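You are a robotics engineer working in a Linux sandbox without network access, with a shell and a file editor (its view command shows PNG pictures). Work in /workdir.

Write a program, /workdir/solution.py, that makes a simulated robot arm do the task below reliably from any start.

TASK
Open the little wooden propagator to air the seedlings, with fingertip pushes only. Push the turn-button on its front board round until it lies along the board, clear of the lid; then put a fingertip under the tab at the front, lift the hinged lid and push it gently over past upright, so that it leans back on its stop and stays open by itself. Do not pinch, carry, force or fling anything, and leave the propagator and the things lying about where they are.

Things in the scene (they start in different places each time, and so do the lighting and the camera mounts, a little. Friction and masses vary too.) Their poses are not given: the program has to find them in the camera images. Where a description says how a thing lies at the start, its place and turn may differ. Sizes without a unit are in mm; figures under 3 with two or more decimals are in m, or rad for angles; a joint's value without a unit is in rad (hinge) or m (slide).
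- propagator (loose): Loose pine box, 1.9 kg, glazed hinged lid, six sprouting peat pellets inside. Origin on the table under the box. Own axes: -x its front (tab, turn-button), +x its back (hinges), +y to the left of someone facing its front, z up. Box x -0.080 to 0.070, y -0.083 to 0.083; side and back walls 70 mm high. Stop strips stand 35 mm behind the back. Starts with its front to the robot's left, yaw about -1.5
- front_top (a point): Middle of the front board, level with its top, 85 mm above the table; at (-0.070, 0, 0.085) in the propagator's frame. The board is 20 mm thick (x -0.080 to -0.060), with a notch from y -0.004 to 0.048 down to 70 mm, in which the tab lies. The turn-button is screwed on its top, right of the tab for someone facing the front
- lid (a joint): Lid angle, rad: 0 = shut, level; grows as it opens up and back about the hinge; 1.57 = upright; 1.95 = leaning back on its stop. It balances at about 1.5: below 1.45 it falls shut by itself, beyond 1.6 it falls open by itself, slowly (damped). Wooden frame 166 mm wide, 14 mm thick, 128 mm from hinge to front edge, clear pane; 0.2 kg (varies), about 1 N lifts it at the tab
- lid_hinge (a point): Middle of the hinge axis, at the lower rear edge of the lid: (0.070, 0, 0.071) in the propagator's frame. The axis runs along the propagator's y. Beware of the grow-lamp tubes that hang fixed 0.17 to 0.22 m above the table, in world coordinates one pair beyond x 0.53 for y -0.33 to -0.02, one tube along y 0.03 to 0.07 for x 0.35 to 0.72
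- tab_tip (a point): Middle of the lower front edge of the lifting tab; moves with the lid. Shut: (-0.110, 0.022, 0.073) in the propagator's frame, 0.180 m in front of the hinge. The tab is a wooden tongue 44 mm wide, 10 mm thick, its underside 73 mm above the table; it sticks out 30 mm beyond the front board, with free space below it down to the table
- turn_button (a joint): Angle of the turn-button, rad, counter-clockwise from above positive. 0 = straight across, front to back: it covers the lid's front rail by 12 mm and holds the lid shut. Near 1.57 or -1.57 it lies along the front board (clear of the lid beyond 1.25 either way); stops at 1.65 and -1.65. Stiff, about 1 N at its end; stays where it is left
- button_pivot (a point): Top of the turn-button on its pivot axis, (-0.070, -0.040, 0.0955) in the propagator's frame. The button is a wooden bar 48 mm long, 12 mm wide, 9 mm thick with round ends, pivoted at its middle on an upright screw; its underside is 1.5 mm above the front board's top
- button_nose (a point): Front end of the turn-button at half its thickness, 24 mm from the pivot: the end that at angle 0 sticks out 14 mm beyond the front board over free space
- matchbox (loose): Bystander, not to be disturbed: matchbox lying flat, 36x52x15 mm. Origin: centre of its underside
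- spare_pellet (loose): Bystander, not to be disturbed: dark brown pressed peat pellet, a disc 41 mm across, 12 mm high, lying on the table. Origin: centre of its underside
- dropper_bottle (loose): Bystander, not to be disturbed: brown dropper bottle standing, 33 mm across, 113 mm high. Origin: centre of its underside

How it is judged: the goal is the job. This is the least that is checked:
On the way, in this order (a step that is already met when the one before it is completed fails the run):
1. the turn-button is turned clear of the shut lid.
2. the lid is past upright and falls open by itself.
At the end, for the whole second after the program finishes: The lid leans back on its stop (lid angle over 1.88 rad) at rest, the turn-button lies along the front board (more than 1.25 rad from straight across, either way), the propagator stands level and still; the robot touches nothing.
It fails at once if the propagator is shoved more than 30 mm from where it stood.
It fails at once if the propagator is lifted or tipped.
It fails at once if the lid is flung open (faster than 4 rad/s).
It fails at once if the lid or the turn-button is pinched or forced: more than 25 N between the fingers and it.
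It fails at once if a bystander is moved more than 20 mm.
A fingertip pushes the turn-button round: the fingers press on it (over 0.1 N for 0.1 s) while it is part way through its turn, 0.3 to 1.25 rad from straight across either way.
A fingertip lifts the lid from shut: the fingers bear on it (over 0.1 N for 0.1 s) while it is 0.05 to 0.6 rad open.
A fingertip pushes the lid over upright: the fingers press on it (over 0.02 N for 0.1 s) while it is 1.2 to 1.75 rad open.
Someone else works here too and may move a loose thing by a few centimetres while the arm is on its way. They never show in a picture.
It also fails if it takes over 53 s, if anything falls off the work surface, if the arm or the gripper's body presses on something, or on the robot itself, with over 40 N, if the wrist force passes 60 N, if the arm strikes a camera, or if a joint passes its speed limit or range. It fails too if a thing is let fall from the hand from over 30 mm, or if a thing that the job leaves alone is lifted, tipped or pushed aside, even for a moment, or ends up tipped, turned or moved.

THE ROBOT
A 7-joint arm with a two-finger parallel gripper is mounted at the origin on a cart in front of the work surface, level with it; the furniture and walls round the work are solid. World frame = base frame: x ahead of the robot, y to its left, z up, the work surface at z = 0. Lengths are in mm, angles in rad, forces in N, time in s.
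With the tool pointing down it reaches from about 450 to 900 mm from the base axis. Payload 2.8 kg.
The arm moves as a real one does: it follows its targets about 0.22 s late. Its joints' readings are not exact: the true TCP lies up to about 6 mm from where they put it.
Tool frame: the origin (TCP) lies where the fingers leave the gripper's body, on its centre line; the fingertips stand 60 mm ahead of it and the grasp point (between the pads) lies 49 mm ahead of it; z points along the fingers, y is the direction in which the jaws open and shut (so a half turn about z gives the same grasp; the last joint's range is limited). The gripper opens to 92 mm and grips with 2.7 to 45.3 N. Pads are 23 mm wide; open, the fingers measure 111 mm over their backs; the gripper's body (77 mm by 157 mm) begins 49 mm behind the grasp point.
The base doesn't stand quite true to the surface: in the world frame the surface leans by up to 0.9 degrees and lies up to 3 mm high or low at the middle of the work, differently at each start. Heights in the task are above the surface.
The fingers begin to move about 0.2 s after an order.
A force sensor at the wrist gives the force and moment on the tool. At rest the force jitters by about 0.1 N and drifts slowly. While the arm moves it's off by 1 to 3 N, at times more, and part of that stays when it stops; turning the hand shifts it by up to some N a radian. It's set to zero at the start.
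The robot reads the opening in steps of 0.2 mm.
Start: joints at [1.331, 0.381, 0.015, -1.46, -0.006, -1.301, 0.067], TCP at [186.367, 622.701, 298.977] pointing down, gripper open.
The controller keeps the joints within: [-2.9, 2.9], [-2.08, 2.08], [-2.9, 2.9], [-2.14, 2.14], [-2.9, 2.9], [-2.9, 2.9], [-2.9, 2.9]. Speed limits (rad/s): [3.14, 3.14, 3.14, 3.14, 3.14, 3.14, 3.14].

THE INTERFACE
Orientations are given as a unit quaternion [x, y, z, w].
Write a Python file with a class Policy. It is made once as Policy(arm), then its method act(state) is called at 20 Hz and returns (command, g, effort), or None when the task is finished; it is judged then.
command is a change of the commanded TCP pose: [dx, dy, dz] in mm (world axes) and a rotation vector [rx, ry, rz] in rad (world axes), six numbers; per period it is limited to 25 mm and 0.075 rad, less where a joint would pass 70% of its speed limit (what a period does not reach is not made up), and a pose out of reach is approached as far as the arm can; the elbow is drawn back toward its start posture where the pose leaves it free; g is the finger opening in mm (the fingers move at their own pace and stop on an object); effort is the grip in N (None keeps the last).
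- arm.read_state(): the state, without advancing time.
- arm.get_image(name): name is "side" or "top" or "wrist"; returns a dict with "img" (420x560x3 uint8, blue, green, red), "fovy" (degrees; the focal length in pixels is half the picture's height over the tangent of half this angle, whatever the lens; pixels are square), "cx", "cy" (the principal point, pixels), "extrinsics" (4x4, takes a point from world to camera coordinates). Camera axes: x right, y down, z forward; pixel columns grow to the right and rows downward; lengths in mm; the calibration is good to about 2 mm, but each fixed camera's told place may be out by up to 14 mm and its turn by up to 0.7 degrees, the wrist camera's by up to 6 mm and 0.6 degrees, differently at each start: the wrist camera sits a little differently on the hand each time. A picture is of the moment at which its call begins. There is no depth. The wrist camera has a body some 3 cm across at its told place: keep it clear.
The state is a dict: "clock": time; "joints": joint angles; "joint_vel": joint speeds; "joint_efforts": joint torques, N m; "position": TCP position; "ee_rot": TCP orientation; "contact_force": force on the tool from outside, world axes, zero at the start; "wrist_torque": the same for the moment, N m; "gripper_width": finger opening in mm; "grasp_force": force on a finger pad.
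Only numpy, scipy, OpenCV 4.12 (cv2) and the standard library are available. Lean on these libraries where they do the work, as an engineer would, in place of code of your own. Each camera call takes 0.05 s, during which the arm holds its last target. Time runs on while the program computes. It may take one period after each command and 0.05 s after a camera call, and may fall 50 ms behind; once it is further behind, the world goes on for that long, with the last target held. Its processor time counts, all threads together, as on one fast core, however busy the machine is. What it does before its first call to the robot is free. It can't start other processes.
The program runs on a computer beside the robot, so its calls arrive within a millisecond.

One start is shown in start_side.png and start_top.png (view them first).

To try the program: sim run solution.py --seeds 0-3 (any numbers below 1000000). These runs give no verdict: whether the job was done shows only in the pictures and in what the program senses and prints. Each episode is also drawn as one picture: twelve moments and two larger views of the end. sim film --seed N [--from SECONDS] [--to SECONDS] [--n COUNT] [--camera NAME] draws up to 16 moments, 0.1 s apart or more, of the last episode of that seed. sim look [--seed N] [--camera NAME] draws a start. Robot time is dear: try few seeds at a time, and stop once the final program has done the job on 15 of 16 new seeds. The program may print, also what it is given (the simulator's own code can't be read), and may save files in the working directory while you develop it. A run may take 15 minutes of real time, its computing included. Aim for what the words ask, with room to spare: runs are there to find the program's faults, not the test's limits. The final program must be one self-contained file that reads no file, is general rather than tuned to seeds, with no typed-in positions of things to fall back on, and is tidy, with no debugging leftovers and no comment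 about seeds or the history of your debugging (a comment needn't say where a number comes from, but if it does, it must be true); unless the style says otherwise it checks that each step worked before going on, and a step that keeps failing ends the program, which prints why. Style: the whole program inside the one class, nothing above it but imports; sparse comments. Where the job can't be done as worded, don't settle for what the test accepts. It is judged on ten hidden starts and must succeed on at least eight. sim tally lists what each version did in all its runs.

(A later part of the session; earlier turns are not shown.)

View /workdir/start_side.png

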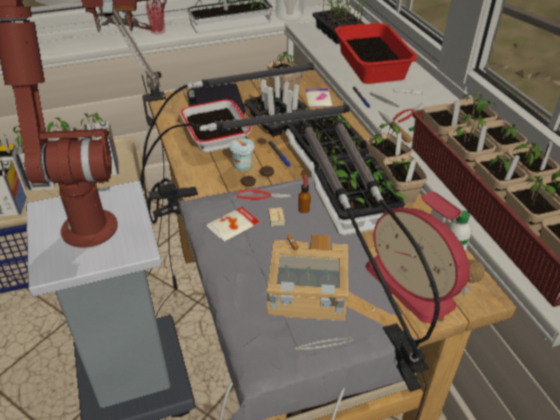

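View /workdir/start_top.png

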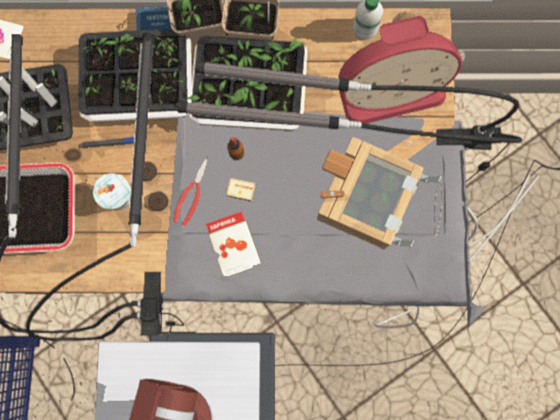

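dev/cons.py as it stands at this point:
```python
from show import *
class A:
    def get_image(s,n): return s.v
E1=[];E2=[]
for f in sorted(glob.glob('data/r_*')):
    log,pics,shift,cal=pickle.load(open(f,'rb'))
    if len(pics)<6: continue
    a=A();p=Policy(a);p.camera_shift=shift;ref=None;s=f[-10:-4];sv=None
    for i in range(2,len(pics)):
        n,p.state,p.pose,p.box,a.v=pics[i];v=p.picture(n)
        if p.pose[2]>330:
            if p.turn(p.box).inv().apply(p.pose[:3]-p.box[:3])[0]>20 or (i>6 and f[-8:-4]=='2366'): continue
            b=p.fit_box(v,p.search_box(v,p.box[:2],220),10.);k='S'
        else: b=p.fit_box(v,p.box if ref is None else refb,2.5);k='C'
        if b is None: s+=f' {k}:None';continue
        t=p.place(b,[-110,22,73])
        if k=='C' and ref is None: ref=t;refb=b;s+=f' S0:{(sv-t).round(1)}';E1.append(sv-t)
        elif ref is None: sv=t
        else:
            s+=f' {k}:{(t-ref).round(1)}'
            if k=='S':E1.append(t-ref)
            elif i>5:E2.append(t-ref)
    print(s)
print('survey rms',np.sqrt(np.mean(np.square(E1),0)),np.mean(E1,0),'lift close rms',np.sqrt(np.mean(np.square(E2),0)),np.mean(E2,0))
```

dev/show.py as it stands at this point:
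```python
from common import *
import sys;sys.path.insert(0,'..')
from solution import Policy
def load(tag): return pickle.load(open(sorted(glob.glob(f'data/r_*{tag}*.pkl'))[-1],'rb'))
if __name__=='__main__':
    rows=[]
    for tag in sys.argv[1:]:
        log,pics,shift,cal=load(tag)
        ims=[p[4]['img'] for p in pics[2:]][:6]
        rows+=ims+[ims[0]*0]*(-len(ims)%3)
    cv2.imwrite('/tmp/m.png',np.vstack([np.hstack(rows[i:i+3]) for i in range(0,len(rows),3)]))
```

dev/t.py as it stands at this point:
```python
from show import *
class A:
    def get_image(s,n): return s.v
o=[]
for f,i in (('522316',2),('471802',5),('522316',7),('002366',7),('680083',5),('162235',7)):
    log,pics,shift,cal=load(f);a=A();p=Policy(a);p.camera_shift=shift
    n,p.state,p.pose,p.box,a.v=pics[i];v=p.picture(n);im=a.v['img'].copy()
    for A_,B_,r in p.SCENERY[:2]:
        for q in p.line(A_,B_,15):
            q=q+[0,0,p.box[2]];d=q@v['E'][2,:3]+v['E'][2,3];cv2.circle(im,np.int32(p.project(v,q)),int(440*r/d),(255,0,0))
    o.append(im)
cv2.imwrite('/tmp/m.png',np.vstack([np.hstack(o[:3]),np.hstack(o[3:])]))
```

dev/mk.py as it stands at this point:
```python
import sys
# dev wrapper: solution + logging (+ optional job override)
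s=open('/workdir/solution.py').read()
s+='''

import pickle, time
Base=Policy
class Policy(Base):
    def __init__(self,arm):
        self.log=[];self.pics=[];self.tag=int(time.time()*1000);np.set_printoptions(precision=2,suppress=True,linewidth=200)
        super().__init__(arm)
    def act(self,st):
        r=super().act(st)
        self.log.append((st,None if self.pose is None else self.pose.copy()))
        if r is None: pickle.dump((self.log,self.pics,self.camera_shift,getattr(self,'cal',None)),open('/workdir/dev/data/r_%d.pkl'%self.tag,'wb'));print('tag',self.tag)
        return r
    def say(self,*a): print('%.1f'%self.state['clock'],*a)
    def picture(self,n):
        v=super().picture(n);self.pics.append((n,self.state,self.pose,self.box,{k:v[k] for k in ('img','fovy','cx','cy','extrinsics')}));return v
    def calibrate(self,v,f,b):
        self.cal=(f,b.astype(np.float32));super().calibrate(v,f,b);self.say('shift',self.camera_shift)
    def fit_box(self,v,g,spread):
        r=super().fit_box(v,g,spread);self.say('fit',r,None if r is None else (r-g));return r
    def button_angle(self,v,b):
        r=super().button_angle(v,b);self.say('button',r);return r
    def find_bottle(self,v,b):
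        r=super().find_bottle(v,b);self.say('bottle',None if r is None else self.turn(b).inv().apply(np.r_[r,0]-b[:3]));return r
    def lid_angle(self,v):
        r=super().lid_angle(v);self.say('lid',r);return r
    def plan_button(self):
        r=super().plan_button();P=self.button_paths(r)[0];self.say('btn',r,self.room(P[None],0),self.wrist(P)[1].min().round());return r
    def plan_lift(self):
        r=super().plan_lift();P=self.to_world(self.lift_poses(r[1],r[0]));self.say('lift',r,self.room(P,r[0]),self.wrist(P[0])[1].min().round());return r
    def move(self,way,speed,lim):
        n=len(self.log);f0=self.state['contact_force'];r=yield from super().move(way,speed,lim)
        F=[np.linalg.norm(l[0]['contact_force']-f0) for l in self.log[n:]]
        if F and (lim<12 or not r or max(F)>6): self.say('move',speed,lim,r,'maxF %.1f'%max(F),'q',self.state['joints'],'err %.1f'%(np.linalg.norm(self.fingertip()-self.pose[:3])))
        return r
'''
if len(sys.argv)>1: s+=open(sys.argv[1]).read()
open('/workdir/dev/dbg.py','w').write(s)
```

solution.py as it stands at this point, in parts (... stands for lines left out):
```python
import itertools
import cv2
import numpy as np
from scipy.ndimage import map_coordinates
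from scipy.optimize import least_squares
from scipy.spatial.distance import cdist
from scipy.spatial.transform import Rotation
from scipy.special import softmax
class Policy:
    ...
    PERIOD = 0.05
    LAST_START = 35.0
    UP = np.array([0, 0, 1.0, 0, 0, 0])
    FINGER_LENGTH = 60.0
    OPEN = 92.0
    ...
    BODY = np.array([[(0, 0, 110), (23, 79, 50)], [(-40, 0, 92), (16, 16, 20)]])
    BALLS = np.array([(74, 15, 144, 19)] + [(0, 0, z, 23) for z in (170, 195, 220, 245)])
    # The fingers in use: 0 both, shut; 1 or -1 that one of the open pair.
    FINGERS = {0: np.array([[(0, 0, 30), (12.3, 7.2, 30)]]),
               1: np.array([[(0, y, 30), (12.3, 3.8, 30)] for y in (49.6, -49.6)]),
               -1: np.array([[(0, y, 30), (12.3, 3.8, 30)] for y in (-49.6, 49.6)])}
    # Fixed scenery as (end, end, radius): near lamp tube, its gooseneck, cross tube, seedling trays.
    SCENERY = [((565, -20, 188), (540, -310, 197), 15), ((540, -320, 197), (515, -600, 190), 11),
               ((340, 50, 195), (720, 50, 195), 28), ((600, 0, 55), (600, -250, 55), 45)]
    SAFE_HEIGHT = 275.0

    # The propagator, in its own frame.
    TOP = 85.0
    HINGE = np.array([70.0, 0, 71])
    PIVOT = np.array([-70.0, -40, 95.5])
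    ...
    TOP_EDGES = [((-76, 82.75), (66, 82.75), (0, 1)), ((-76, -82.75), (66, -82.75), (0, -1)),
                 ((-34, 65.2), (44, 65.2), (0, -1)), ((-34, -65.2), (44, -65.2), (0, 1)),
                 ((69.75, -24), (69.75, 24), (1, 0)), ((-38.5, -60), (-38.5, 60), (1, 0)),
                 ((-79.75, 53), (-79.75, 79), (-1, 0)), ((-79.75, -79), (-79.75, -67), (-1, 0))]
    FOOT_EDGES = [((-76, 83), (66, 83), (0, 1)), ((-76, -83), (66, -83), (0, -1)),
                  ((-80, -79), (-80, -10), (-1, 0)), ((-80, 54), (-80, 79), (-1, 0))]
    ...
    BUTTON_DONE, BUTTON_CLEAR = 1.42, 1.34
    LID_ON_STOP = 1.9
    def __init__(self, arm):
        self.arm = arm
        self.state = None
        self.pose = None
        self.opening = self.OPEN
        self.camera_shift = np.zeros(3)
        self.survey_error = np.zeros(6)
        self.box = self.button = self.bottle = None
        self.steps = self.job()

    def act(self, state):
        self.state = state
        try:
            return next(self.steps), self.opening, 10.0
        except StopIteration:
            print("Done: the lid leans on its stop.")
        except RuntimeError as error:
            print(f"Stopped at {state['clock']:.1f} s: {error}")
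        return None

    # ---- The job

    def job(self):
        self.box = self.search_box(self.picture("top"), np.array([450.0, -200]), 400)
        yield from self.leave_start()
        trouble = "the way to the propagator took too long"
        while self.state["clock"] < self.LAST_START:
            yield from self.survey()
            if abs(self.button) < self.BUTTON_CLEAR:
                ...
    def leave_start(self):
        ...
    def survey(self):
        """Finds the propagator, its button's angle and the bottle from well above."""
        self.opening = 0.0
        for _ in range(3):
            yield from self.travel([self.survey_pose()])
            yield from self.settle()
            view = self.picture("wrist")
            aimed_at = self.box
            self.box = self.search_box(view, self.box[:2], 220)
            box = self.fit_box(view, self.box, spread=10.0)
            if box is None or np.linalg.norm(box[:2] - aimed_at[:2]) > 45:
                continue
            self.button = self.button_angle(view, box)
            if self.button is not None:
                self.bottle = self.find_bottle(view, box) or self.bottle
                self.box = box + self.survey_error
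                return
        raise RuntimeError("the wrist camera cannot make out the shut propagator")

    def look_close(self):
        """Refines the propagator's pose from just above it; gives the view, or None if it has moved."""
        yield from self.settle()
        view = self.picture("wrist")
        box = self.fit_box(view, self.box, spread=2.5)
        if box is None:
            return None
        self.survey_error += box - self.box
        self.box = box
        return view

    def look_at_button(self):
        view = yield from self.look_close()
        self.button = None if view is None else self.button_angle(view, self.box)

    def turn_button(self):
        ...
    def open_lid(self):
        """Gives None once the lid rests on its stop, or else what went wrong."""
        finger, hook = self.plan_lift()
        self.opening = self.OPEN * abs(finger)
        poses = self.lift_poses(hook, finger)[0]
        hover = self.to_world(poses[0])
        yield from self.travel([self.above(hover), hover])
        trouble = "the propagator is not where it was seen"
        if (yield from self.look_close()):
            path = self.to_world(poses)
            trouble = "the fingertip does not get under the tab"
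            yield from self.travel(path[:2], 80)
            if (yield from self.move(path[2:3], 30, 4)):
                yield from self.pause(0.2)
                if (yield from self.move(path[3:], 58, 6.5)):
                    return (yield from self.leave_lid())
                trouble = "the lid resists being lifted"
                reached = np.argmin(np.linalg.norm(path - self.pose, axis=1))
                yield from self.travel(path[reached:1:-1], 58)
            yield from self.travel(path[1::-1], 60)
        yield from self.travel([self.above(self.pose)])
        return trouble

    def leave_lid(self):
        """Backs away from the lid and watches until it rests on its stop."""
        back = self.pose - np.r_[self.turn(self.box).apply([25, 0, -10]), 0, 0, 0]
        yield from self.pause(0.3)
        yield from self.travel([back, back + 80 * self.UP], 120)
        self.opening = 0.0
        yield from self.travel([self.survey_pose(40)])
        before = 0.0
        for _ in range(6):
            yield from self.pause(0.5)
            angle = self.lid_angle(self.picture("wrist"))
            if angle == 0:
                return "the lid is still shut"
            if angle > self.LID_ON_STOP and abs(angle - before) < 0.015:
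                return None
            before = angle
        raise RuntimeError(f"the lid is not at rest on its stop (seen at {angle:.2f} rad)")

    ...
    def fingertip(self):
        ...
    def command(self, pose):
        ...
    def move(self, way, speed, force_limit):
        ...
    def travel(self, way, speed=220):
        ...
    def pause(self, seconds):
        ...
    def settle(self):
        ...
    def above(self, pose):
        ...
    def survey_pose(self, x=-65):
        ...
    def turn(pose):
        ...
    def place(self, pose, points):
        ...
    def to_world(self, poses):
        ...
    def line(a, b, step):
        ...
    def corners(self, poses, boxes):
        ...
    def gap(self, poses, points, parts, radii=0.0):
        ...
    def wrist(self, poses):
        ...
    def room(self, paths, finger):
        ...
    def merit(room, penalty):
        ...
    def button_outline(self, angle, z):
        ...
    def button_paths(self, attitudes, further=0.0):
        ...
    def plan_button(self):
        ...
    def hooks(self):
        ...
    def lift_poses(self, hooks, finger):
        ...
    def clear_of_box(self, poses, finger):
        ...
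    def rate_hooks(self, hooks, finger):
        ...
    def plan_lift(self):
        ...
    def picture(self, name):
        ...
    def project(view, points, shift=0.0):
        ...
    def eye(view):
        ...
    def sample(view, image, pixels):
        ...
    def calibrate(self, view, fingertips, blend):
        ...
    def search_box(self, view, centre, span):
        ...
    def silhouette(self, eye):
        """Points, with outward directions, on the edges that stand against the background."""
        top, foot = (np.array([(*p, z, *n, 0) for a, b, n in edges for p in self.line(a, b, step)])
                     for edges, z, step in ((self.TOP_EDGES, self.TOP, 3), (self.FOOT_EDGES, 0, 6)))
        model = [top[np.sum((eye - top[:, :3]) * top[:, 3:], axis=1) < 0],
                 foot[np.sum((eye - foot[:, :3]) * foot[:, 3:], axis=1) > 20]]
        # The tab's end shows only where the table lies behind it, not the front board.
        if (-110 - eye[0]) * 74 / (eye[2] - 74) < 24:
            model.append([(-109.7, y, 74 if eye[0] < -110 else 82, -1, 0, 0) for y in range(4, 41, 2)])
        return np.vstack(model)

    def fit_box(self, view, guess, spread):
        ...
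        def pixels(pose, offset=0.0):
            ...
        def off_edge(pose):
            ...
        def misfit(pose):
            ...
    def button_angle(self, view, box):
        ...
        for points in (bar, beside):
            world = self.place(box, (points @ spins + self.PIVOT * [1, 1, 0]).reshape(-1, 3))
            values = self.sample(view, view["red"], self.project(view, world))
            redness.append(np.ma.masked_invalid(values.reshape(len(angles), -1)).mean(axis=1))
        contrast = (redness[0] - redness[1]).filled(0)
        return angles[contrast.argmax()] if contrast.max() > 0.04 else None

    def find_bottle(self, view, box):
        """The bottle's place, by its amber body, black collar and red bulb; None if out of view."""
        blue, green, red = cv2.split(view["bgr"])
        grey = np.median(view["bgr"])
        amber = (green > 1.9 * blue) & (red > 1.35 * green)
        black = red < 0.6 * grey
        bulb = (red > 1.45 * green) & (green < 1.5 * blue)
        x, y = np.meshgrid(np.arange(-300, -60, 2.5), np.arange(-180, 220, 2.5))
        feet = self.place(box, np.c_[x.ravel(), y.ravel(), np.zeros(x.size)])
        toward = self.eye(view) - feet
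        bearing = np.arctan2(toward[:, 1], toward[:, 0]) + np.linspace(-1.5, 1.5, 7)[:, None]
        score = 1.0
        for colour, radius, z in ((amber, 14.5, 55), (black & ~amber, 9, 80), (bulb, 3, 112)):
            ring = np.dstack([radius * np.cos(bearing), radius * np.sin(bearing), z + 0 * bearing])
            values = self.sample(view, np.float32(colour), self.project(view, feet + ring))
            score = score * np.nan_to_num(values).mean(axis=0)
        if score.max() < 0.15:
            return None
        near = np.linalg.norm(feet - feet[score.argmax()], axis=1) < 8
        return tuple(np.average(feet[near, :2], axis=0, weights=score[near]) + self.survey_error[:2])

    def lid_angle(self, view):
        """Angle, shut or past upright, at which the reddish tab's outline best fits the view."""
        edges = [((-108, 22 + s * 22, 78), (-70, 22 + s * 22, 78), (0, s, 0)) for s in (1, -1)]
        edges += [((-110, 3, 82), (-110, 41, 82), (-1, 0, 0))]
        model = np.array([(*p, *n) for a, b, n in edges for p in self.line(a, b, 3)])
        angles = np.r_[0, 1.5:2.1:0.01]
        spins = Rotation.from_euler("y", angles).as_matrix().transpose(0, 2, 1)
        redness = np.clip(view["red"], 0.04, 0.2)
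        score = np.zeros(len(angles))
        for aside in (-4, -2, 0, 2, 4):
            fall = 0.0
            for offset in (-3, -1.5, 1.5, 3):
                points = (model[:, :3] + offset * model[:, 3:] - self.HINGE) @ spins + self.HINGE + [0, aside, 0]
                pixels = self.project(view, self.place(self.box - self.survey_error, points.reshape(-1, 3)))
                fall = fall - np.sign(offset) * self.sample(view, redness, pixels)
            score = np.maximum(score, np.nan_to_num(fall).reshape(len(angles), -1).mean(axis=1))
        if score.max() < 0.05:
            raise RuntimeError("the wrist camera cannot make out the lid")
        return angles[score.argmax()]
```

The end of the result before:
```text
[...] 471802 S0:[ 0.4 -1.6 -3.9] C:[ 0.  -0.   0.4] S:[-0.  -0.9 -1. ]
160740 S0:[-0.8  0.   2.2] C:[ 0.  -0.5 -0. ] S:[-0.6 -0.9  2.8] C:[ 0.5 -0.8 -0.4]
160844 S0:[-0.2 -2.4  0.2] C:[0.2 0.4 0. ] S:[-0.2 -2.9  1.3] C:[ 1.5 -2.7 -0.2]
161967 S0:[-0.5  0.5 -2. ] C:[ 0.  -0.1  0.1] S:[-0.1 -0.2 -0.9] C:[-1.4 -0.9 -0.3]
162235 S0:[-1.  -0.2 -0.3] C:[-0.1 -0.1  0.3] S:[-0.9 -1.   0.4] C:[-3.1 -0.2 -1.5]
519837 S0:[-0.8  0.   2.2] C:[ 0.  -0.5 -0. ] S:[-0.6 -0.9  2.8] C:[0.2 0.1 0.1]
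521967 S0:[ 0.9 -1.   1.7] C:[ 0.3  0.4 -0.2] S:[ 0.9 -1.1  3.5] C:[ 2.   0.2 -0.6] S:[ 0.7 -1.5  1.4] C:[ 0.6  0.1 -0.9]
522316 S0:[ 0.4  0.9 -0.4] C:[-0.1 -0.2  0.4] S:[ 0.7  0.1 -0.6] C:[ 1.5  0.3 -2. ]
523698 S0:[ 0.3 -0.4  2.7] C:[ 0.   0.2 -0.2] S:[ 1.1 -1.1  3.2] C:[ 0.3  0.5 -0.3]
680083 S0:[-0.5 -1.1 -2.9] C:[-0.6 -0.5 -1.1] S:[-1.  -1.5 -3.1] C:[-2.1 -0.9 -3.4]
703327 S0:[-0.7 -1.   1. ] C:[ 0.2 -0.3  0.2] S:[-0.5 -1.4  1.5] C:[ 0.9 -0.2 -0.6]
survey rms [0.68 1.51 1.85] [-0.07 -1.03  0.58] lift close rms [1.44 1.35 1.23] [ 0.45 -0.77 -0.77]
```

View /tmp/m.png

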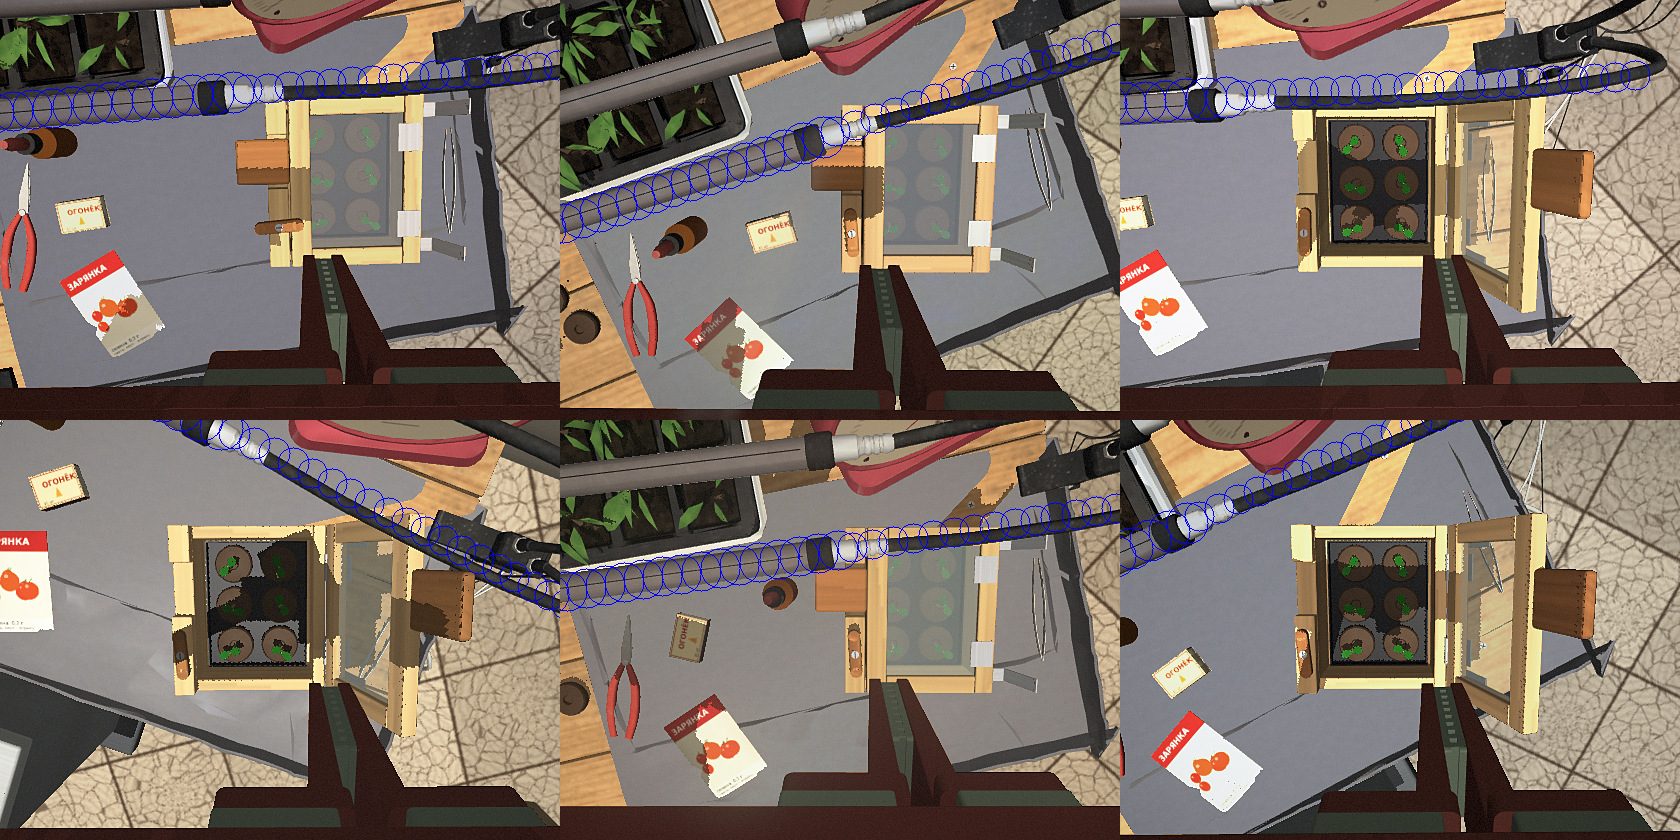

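```bash
cd /workdir; sed -i 's/((540, -320, 197), (515, -600, 190), 11)/((538, -320, 197), (509, -600, 190), 11)/' solution.py; cp solution.py /tmp/s1.py; cd dev; for z in 0 1 2 3 4; do sed "s/(self.FOOT_EDGES, 0, 6)/(self.FOOT_EDGES, $z, 6)/" /tmp/s1.py > ../solution.py; echo z=$z; python3 cons.py | grep "160844\|521967\|002366\|680083\|162235\|rms" | sed 's/S[0]*:\[[^]]*\]//g'; done; cp /tmp/s1.py ../solution.py
cat > t.py <<'E'
from show import *
class A:
    def get_image(s,n): return s.v
o=[]
for f,i in (('160844',6),('680083',6),('162235',6),('522316',6)):
    log,pics,shift,cal=load(f);a=A();p=Policy(a);p.camera_shift=shift
    n,p.state,p.pose,p.box,a.v=pics[i];v=p.picture(n);b=p.fit_box(v,p.box,2.5);print(b-p.box);im=cv2.resize(a.v['img'],None,fx=2,fy=2,interpolation=cv2.INTER_CUBIC)
    for q in p.project(v,p.place(b,p.silhouette(p.turn(b).inv().apply(p.eye(v)-b[:3]))[:,:3])): cv2.circle(im,np.int32((q+.25)*2*16),16,(255,0,0),-1,16,4)
    for L in ([(-80,0,83),(-110,0,83),(-110,44,83),(-80,44,83)],[(-80,0,73),(-110,0,73),(-110,44,73),(-80,44,73)]): cv2.polylines(im,[np.int32((p.project(v,p.place(b,np.array(L,float)))+.25)*32)],False,(0,255,0),1,16,4)
    o.append(im[:700])
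cv2.imwrite('/tmp/m.png',np.vstack([np.hstack(o[:2]),np.hstack(o[2:])]))
E
python3 t.py
```

View /tmp/m.png

```text
z=0
002366  C:[ 0.1 -0.   0.2]  C:[ 0.8 -0.1 -2.2]
160844  C:[0.2 0.4 0. ]  C:[ 1.5 -2.7 -0.2]
162235  C:[-0.1 -0.1  0.3]  C:[-3.1 -0.2 -1.5]
521967  C:[ 0.3  0.4 -0.2]  C:[ 2.   0.2 -0.6]  C:[ 0.6  0.1 -0.9]
680083  C:[-0.6 -0.5 -1.1]  C:[-2.1 -0.9 -3.4]
survey rms [0.7  1.52 1.91] [-0.07 -1.03  0.55] lift close rms [1.44 1.35 1.23] [ 0.45 -0.77 -0.78]
z=1
002366  C:[ 0.1 -0.   0.2]  C:[ 0.9  0.  -2. ]
160844  C:[0.2 0.4 0. ]  C:[ 1.5 -1.8  0.5]
162235  C:[-0.1 -0.1  0.3]  C:[-3.1 -0.2 -1.5]
521967  C:[ 0.3  0.4 -0.2]  C:[ 2.2  0.6 -0.2]  C:[ 0.6  0.1 -0.7]
680083  C:[-0.6 -0.5 -1. ]  C:[-2.1 -1.  -3.4]
survey rms [0.69 1.52 1.91] [-0.07 -1.03  0.55] lift close rms [1.46 0.97 1.17] [ 0.45 -0.53 -0.52]
z=2
002366  C:[ 0.1 -0.   0.2]  C:[ 1.   0.2 -1.7]
160844  C:[0.2 0.4 0. ]  C:[ 1.6 -0.8  1.3]
162235  C:[-0.1 -0.1  0.3]  C:[-3.1 -0.2 -1.5]
521967  C:[ 0.3  0.4 -0.2]  C:[ 1.8 -1.  -1.9]  C:[ 0.7  0.2 -0.5]
680083  C:[-0.6 -0.4 -0.9]  C:[-2.2 -1.  -3.4]
survey rms [0.69 1.52 1.9 ] [-0.07 -1.03  0.55] lift close rms [1.44 0.63 1.32] [ 0.42 -0.34 -0.31]
z=3
002366  C:[ 0.1 -0.   0.2]  C:[ 1.1  0.4 -1.4]
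160844  C:[0.2 0.4 0. ]  C:[1.5 0.3 2.1]
162235  C:[-0.1 -0.1  0.3]  C:[-3.1 -0.2 -1.5]
521967  C:[ 0.3  0.4 -0.2]  C:[ 1.9 -0.3 -1.6]  C:[ 0.7  0.2 -0.4]
680083  C:[-0.6 -0.4 -0.9]  C:[-2.3 -1.  -3.4]
survey rms [0.69 1.52 1.91] [-0.07 -1.03  0.56] lift close rms [1.47 0.46 1.48] [ 0.43 -0.01  0.04]
z=4
002366  C:[ 0.1 -0.   0.2]  C:[ 1.2  0.6 -1.1]
160844  C:[0.2 0.4 0. ]  C:[1.5 1.3 3. ]
162235  C:[-0.1 -0.1  0.3]  C:[-3.1 -0.2 -1.5]
521967  C:[ 0.3  0.4 -0.2]  C:[ 2.3  0.6 -0.9]  C:[ 0.8  0.3 -0.3]
680083  C:[-0.5 -0.4 -0.9]  C:[-2.3 -1.  -3.3]
survey rms [0.69 1.52 1.91] [-0.06 -1.03  0.56] lift close rms [1.5  0.77 1.74] [0.44 0.31 0.39]
[ 1.37 -2.58 -1.08 -0.    0.    0.  ]
[-0.92 -0.29 -3.07 -0.01 -0.01 -0.  ]
[-3.83  0.17 -1.36 -0.01  0.01 -0.  ]
[ 3.67  1.12  5.63 -0.01 -0.01  0.  ]
```

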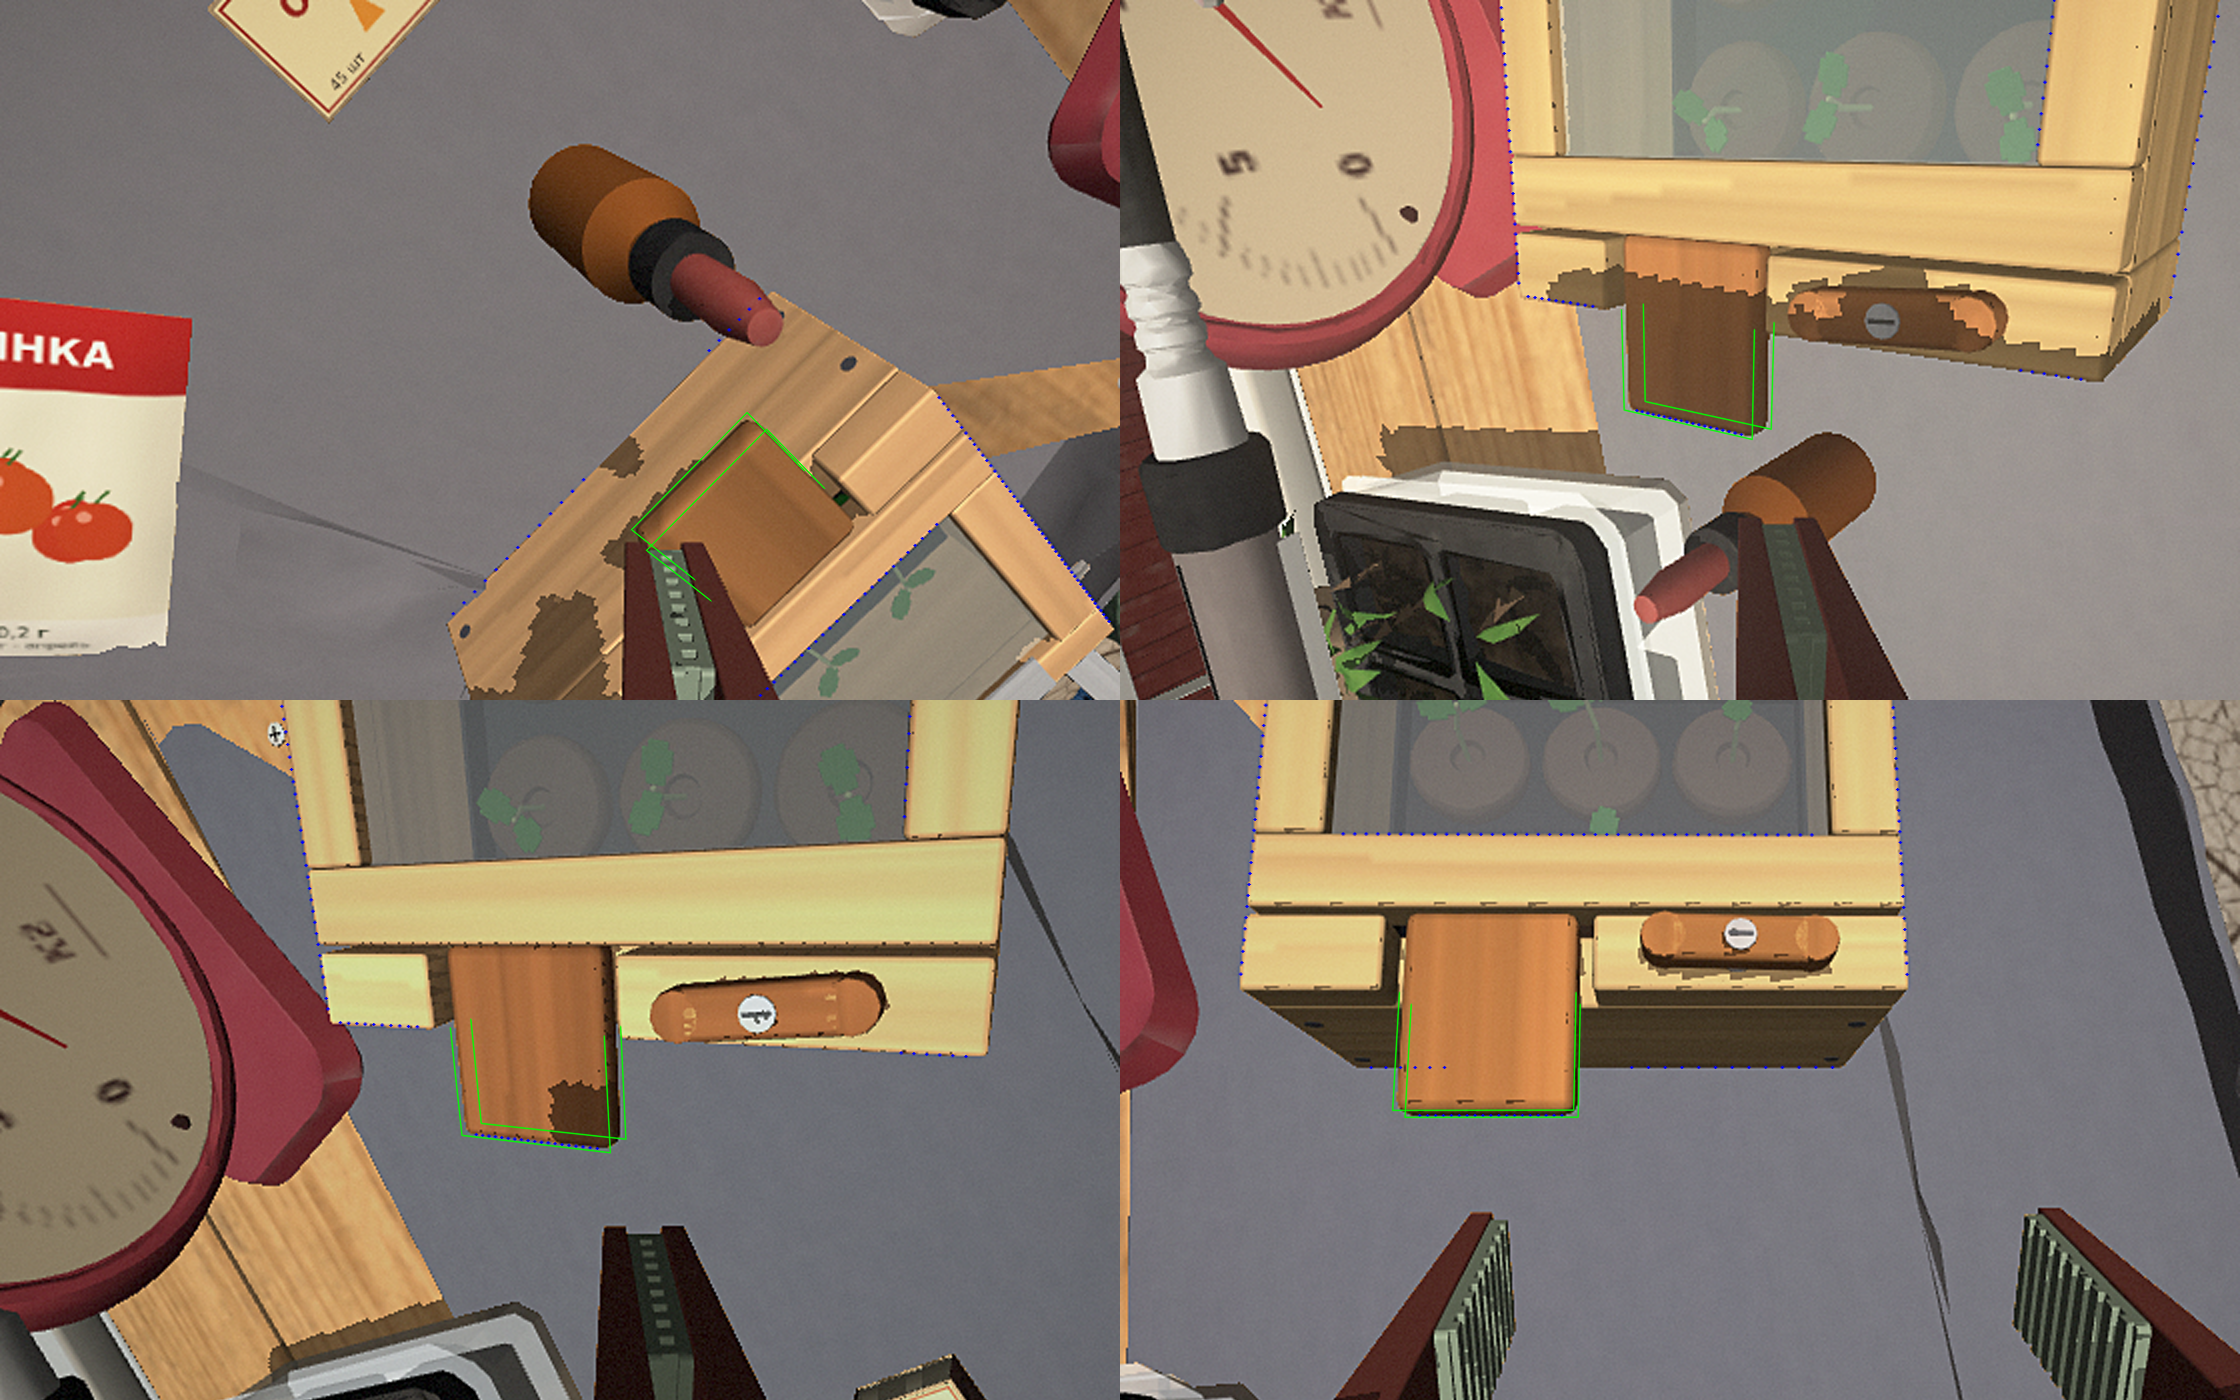

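```bash
cd /workdir; python3 - <<'E'
s=open('solution.py').read()
def rep(a,b):
    global s
    assert s.count(a)==1,a;s=s.replace(a,b)
rep("(self.FOOT_EDGES, 0, 6)","(self.FOOT_EDGES, 1.5, 6)")
rep('''                self.bottle = self.find_bottle(view, box) or self.bottle
                self.box = box + self.survey_error
''','''                self.box = box + self.survey_error
                self.note_bottle(view, box)
''')
i=s.index("    def find_bottle");j=s.index("    def lid_angle")
t=s[i:j].replace("def find_bottle","def note_bottle").replace('''"""The bottle's place, by its amber body, black collar and red bulb; None if out of view."""''','''"""Updates the bottle's place if its amber body, black collar and red bulb are in view."""''')
t=t[:t.index("        if score.max() < 0.15")]+'''        if score.max() > 0.15:
            near = np.linalg.norm(feet - feet[score.argmax()], axis=1) < 8
            self.bottle = np.average(feet[near, :2], axis=0, weights=score[near]) + (self.box - box)[:2]

'''
s=s[:i]+t+s[j:]
rep('''        trouble = "the propagator is not where it was seen"
        if (yield from self.look_close()):
            path = self.to_world(poses)
''','''        trouble = "the propagator or the bottle is not where it was seen"
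        view = yield from self.look_close()
        if view:
            self.note_bottle(view, self.box)
        path = self.to_world(poses)
        if view and self.room(path[None], finger)[0] > -4:
''')
open('solution.py','w').write(s)
m=open('dev/mk.py').read()
i=m.index("    def find_bottle");j=m.index("    def lid_angle")
m=m[:i]+"    def note_bottle(self,v,b):\n        super().note_bottle(v,b);r=self.bottle;self.say('bottle',None if r is None else self.turn(self.box).inv().apply(np.r_[r,0]-self.box[:3]))\n"+m[j:]
open('dev/mk.py','w').write(m)
E
cd dev; cat > t.py <<'E'
from show import *
from multiprocessing import Pool
class A:
    def get_image(s,n): return s.v
def one(f):
    log,pics,shift,cal=pickle.load(open(f,'rb'));rng=np.random.default_rng(1)
    if len(pics)<6: return '',[]
    a=A();p=Policy(a);p.camera_shift=shift;s=f[-10:-4];out=[]
    for i in range(2,min(len(pics),7)):
        n,p.state,p.pose,p.box,a.v=pics[i];v=p.picture(n);p.bottle=None;high=p.pose[2]>330
        b=p.fit_box(v,p.search_box(v,p.box[:2],220) if high else p.box,10. if high else 2.5)
        if b is None: s+=' NOFIT';continue
        p.box=b;p.note_bottle(v,b);s+=(' S' if high else ' C')+str(None if p.bottle is None else p.turn(b).inv().apply(np.r_[p.bottle,0]-b[:3])[:2].round())
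        if not high and i!=4:
            for k in range(30):
                d=rng.uniform(8,50);t=rng.uniform(0,6.28) if k%3 else b[5]+k*np.pi/2+rng.normal(0,.1);g=b+[d*np.cos(t),d*np.sin(t),0,0,0,rng.normal(0,.1)*(k%2)]
                r=p.fit_box(v,g,2.5)
                if r is not None and i==3 and p.button_angle(v,r) is None: r=None
                out.append((i==3,d,-1 if r is None else np.linalg.norm(p.place(r,[-90,0,80])-p.place(b,[-90,0,80]))))
    return s,out
res=Pool(4).map(one,sorted(glob.glob('data/r_*')));O=np.array([o for r in res for o in r[1]])
for r in res: print(r[0])
for k,nm in((1,'button'),(0,'lift')):
    o=O[O[:,0]==k];print(nm,'rejected',(o[:,2]<0).sum(),'recovered',((o[:,2]>=0)&(o[:,2]<3)).sum(),'WRONG',(o[:,2]>=3).sum(),o[o[:,2]>=3][:,1:].round().tolist())
E
OMP_NUM_THREADS=1 python3 t.py
```

```text
301319 S[-284.  159.] CNone CNone S[-285.  159.]
002343 S[-290.   83.] CNone CNone S[-289.   83.] CNone

002366 SNone CNone CNone SNone CNone
343566 S[-155.   56.] C[-145.   51.] C[-147.   52.] S[-155.   56.] C[-158.   55.]
471802 S[-254.  -59.] CNone CNone S[-252.  -56.]
160740 SNone CNone CNone S[-208.  168.] CNone
160844 S[-155.   56.] C[-145.   52.] C[-147.   52.] S[-155.   56.] C[-159.   55.]
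161967 S[-152.  -68.] CNone CNone S[-151.  -68.] CNone
162235 S[-295.  -32.] CNone CNone S[-296.  -32.] CNone
519837 SNone CNone CNone S[-208.  168.] CNone
521967 S[-234.  161.] CNone CNone S[-233.  160.] NOFIT
522316 SNone CNone CNone SNone CNone
523698 SNone CNone CNone S[-216.  160.] CNone
680083 S[-152.   14.] C[-152.   15.] C[-151.   13.] S[-152.   14.] CNone
703327 S[-207.  141.] CNone CNone S[-208.  141.] CNone
button rejected 422 recovered 23 WRONG 5 [[9.0, 17.0], [27.0, 24.0], [20.0, 17.0], [14.0, 17.0], [27.0, 20.0]]
lift rejected 344 recovered 3 WRONG 13 [[18.0, 20.0], [13.0, 20.0], [21.0, 17.0], [25.0, 20.0], [13.0, 15.0], [18.0, 19.0], [13.0, 18.0], [27.0, 19.0], [24.0, 25.0], [18.0, 19.0], [13.0, 19.0], [27.0, 20.0], [25.0, 19.0]]
```

```bash
cd /workdir; python3 - <<'E'
s=open('solution.py').read()
def rep(a,b):
    global s
    assert s.count(a)==1,a;s=s.replace(a,b)
rep('''                self.note_bottle(view, box)
''','''                bottle = self.find_bottle(view, box)
                if bottle is not None:
                    self.bottle = bottle + self.survey_error[:2]
''')
rep("def note_bottle","def find_bottle")
rep('''"""Updates the bottle's place if its amber body, black collar and red bulb are in view."""''','''"""The bottle's place, by its amber body, black collar and red bulb; None if out of view."""''')
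i=s.index("        if score.max() > 0.15:");j=s.index("    def lid_angle")
s=s[:i]+'''        if score.max() < 0.15:
            return None
        near = np.linalg.norm(feet - feet[score.argmax()], axis=1) < 8
        return np.average(feet[near, :2], axis=0, weights=score[near])

'''+s[j:]
rep('''        if view:
            self.note_bottle(view, self.box)
        path = self.to_world(poses)
        if view and self.room(path[None], finger)[0] > -4:
''','''        path = self.to_world(poses)
        if view and not self.bottle_now_in_way(view, path, finger):
''')
rep('''    def leave_lid(self):''','''    def bottle_now_in_way(self, view, path, finger):
        bottle = self.find_bottle(view, self.box)
        if bottle is None or (self.bottle is not None and np.linalg.norm(bottle - self.bottle) < 16):
            return False
        self.bottle = bottle
        return self.room(path[None], finger)[0] < 8

    def leave_lid(self):''')
rep('''        if box is None:
            return None
        self.survey_error''','''        if box is None:
            # If a new survey has found it in the same place, it is only a poor view.
            unmoved = np.linalg.norm(self.box[:2] - self.doubted[:2]) < 4
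            self.doubted = self.box
            return view if unmoved else None
        self.survey_error''')
rep('''        self.survey_error = np.zeros(6)
''','''        self.survey_error = np.zeros(6)
        self.doubted = np.zeros(6)
''')
rep('''                return None
        return box
''','''                return None
        return box if self.tab_in_place(view, box) else None

    def tab_in_place(self, view, box):
        """Whether the corners of the tab that are in view are redder than the lid's front rail."""
        corners = [(x, y, 83) for x in (-104, -65) for y in (6, 38)]
        rail = [(-48, y, self.TOP) for y in range(-15, 70, 10)]
        tab, rail = (self.sample(view, view["red"], self.project(view, self.place(box, points)))
                     for points in (corners, rail))
        return not np.any(tab < np.ma.median(np.ma.masked_invalid(rail)) + 0.025)
''')
open('solution.py','w').write(s)
m=open('dev/mk.py').read()
i=m.index("    def note_bottle");j=m.index("    def lid_angle")
m=m[:i]+"    def find_bottle(self,v,b):\n        r=super().find_bottle(v,b);self.say('bottle',None if r is None else self.turn(b).inv().apply(np.r_[r,0]-b[:3]));return r\n"+m[j:]
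open('dev/mk.py','w').write(m)
t=open('dev/t.py').read()
t=t.replace("p.note_bottle(v,b);s+=(' S' if high else ' C')+str(None if p.bottle is None else p.turn(b).inv().apply(np.r_[p.bottle,0]-b[:3])[:2].round())","g=lambda P:p.sample(v,v['red'],p.project(v,p.place(b,P)));s+=(' S' if high else ' C')+'%.3f'%(np.nanmin(g([(x, y, 83) for x in (-104, -65) for y in (6, 38)]))-np.nanmedian(g([(-48, y, 85) for y in range(-15, 70, 10)])))")
open('dev/t_moved.py','w').write(t)
E
cd dev; OMP_NUM_THREADS=1 python3 t_moved.py
```

```text
301319 S0.159 C0.158 C0.162 S0.163
002343 S0.069 C0.074 C0.075 S0.072 C0.073

002366 S0.062 C0.100 C0.113 S0.066 C0.108
343566 S0.067 C0.067 C0.074 S0.067 C0.074
471802 NOFIT C0.088 C0.089 NOFIT
160740 S0.079 C0.120 C0.121 S0.075 C0.136
160844 S0.067 C0.065 C0.072 S0.067 C0.071
161967 S0.187 C0.185 C0.189 S0.175 C0.182
162235 S0.155 C0.189 C0.191 S0.088 C0.165
519837 S0.079 C0.120 C0.121 S0.075 C0.129
521967 S0.105 C0.102 C0.106 S0.107 NOFIT
522316 S0.122 C0.106 C0.099 S0.121 C0.108
523698 S0.077 C0.149 C0.148 S0.094 C0.179
680083 S0.092 C0.071 C0.073 S0.093 C0.085
703327 S0.118 C0.096 C0.094 S0.121 C0.110
button rejected 427 recovered 23 WRONG 0 []
lift rejected 357 recovered 3 WRONG 0 []
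```

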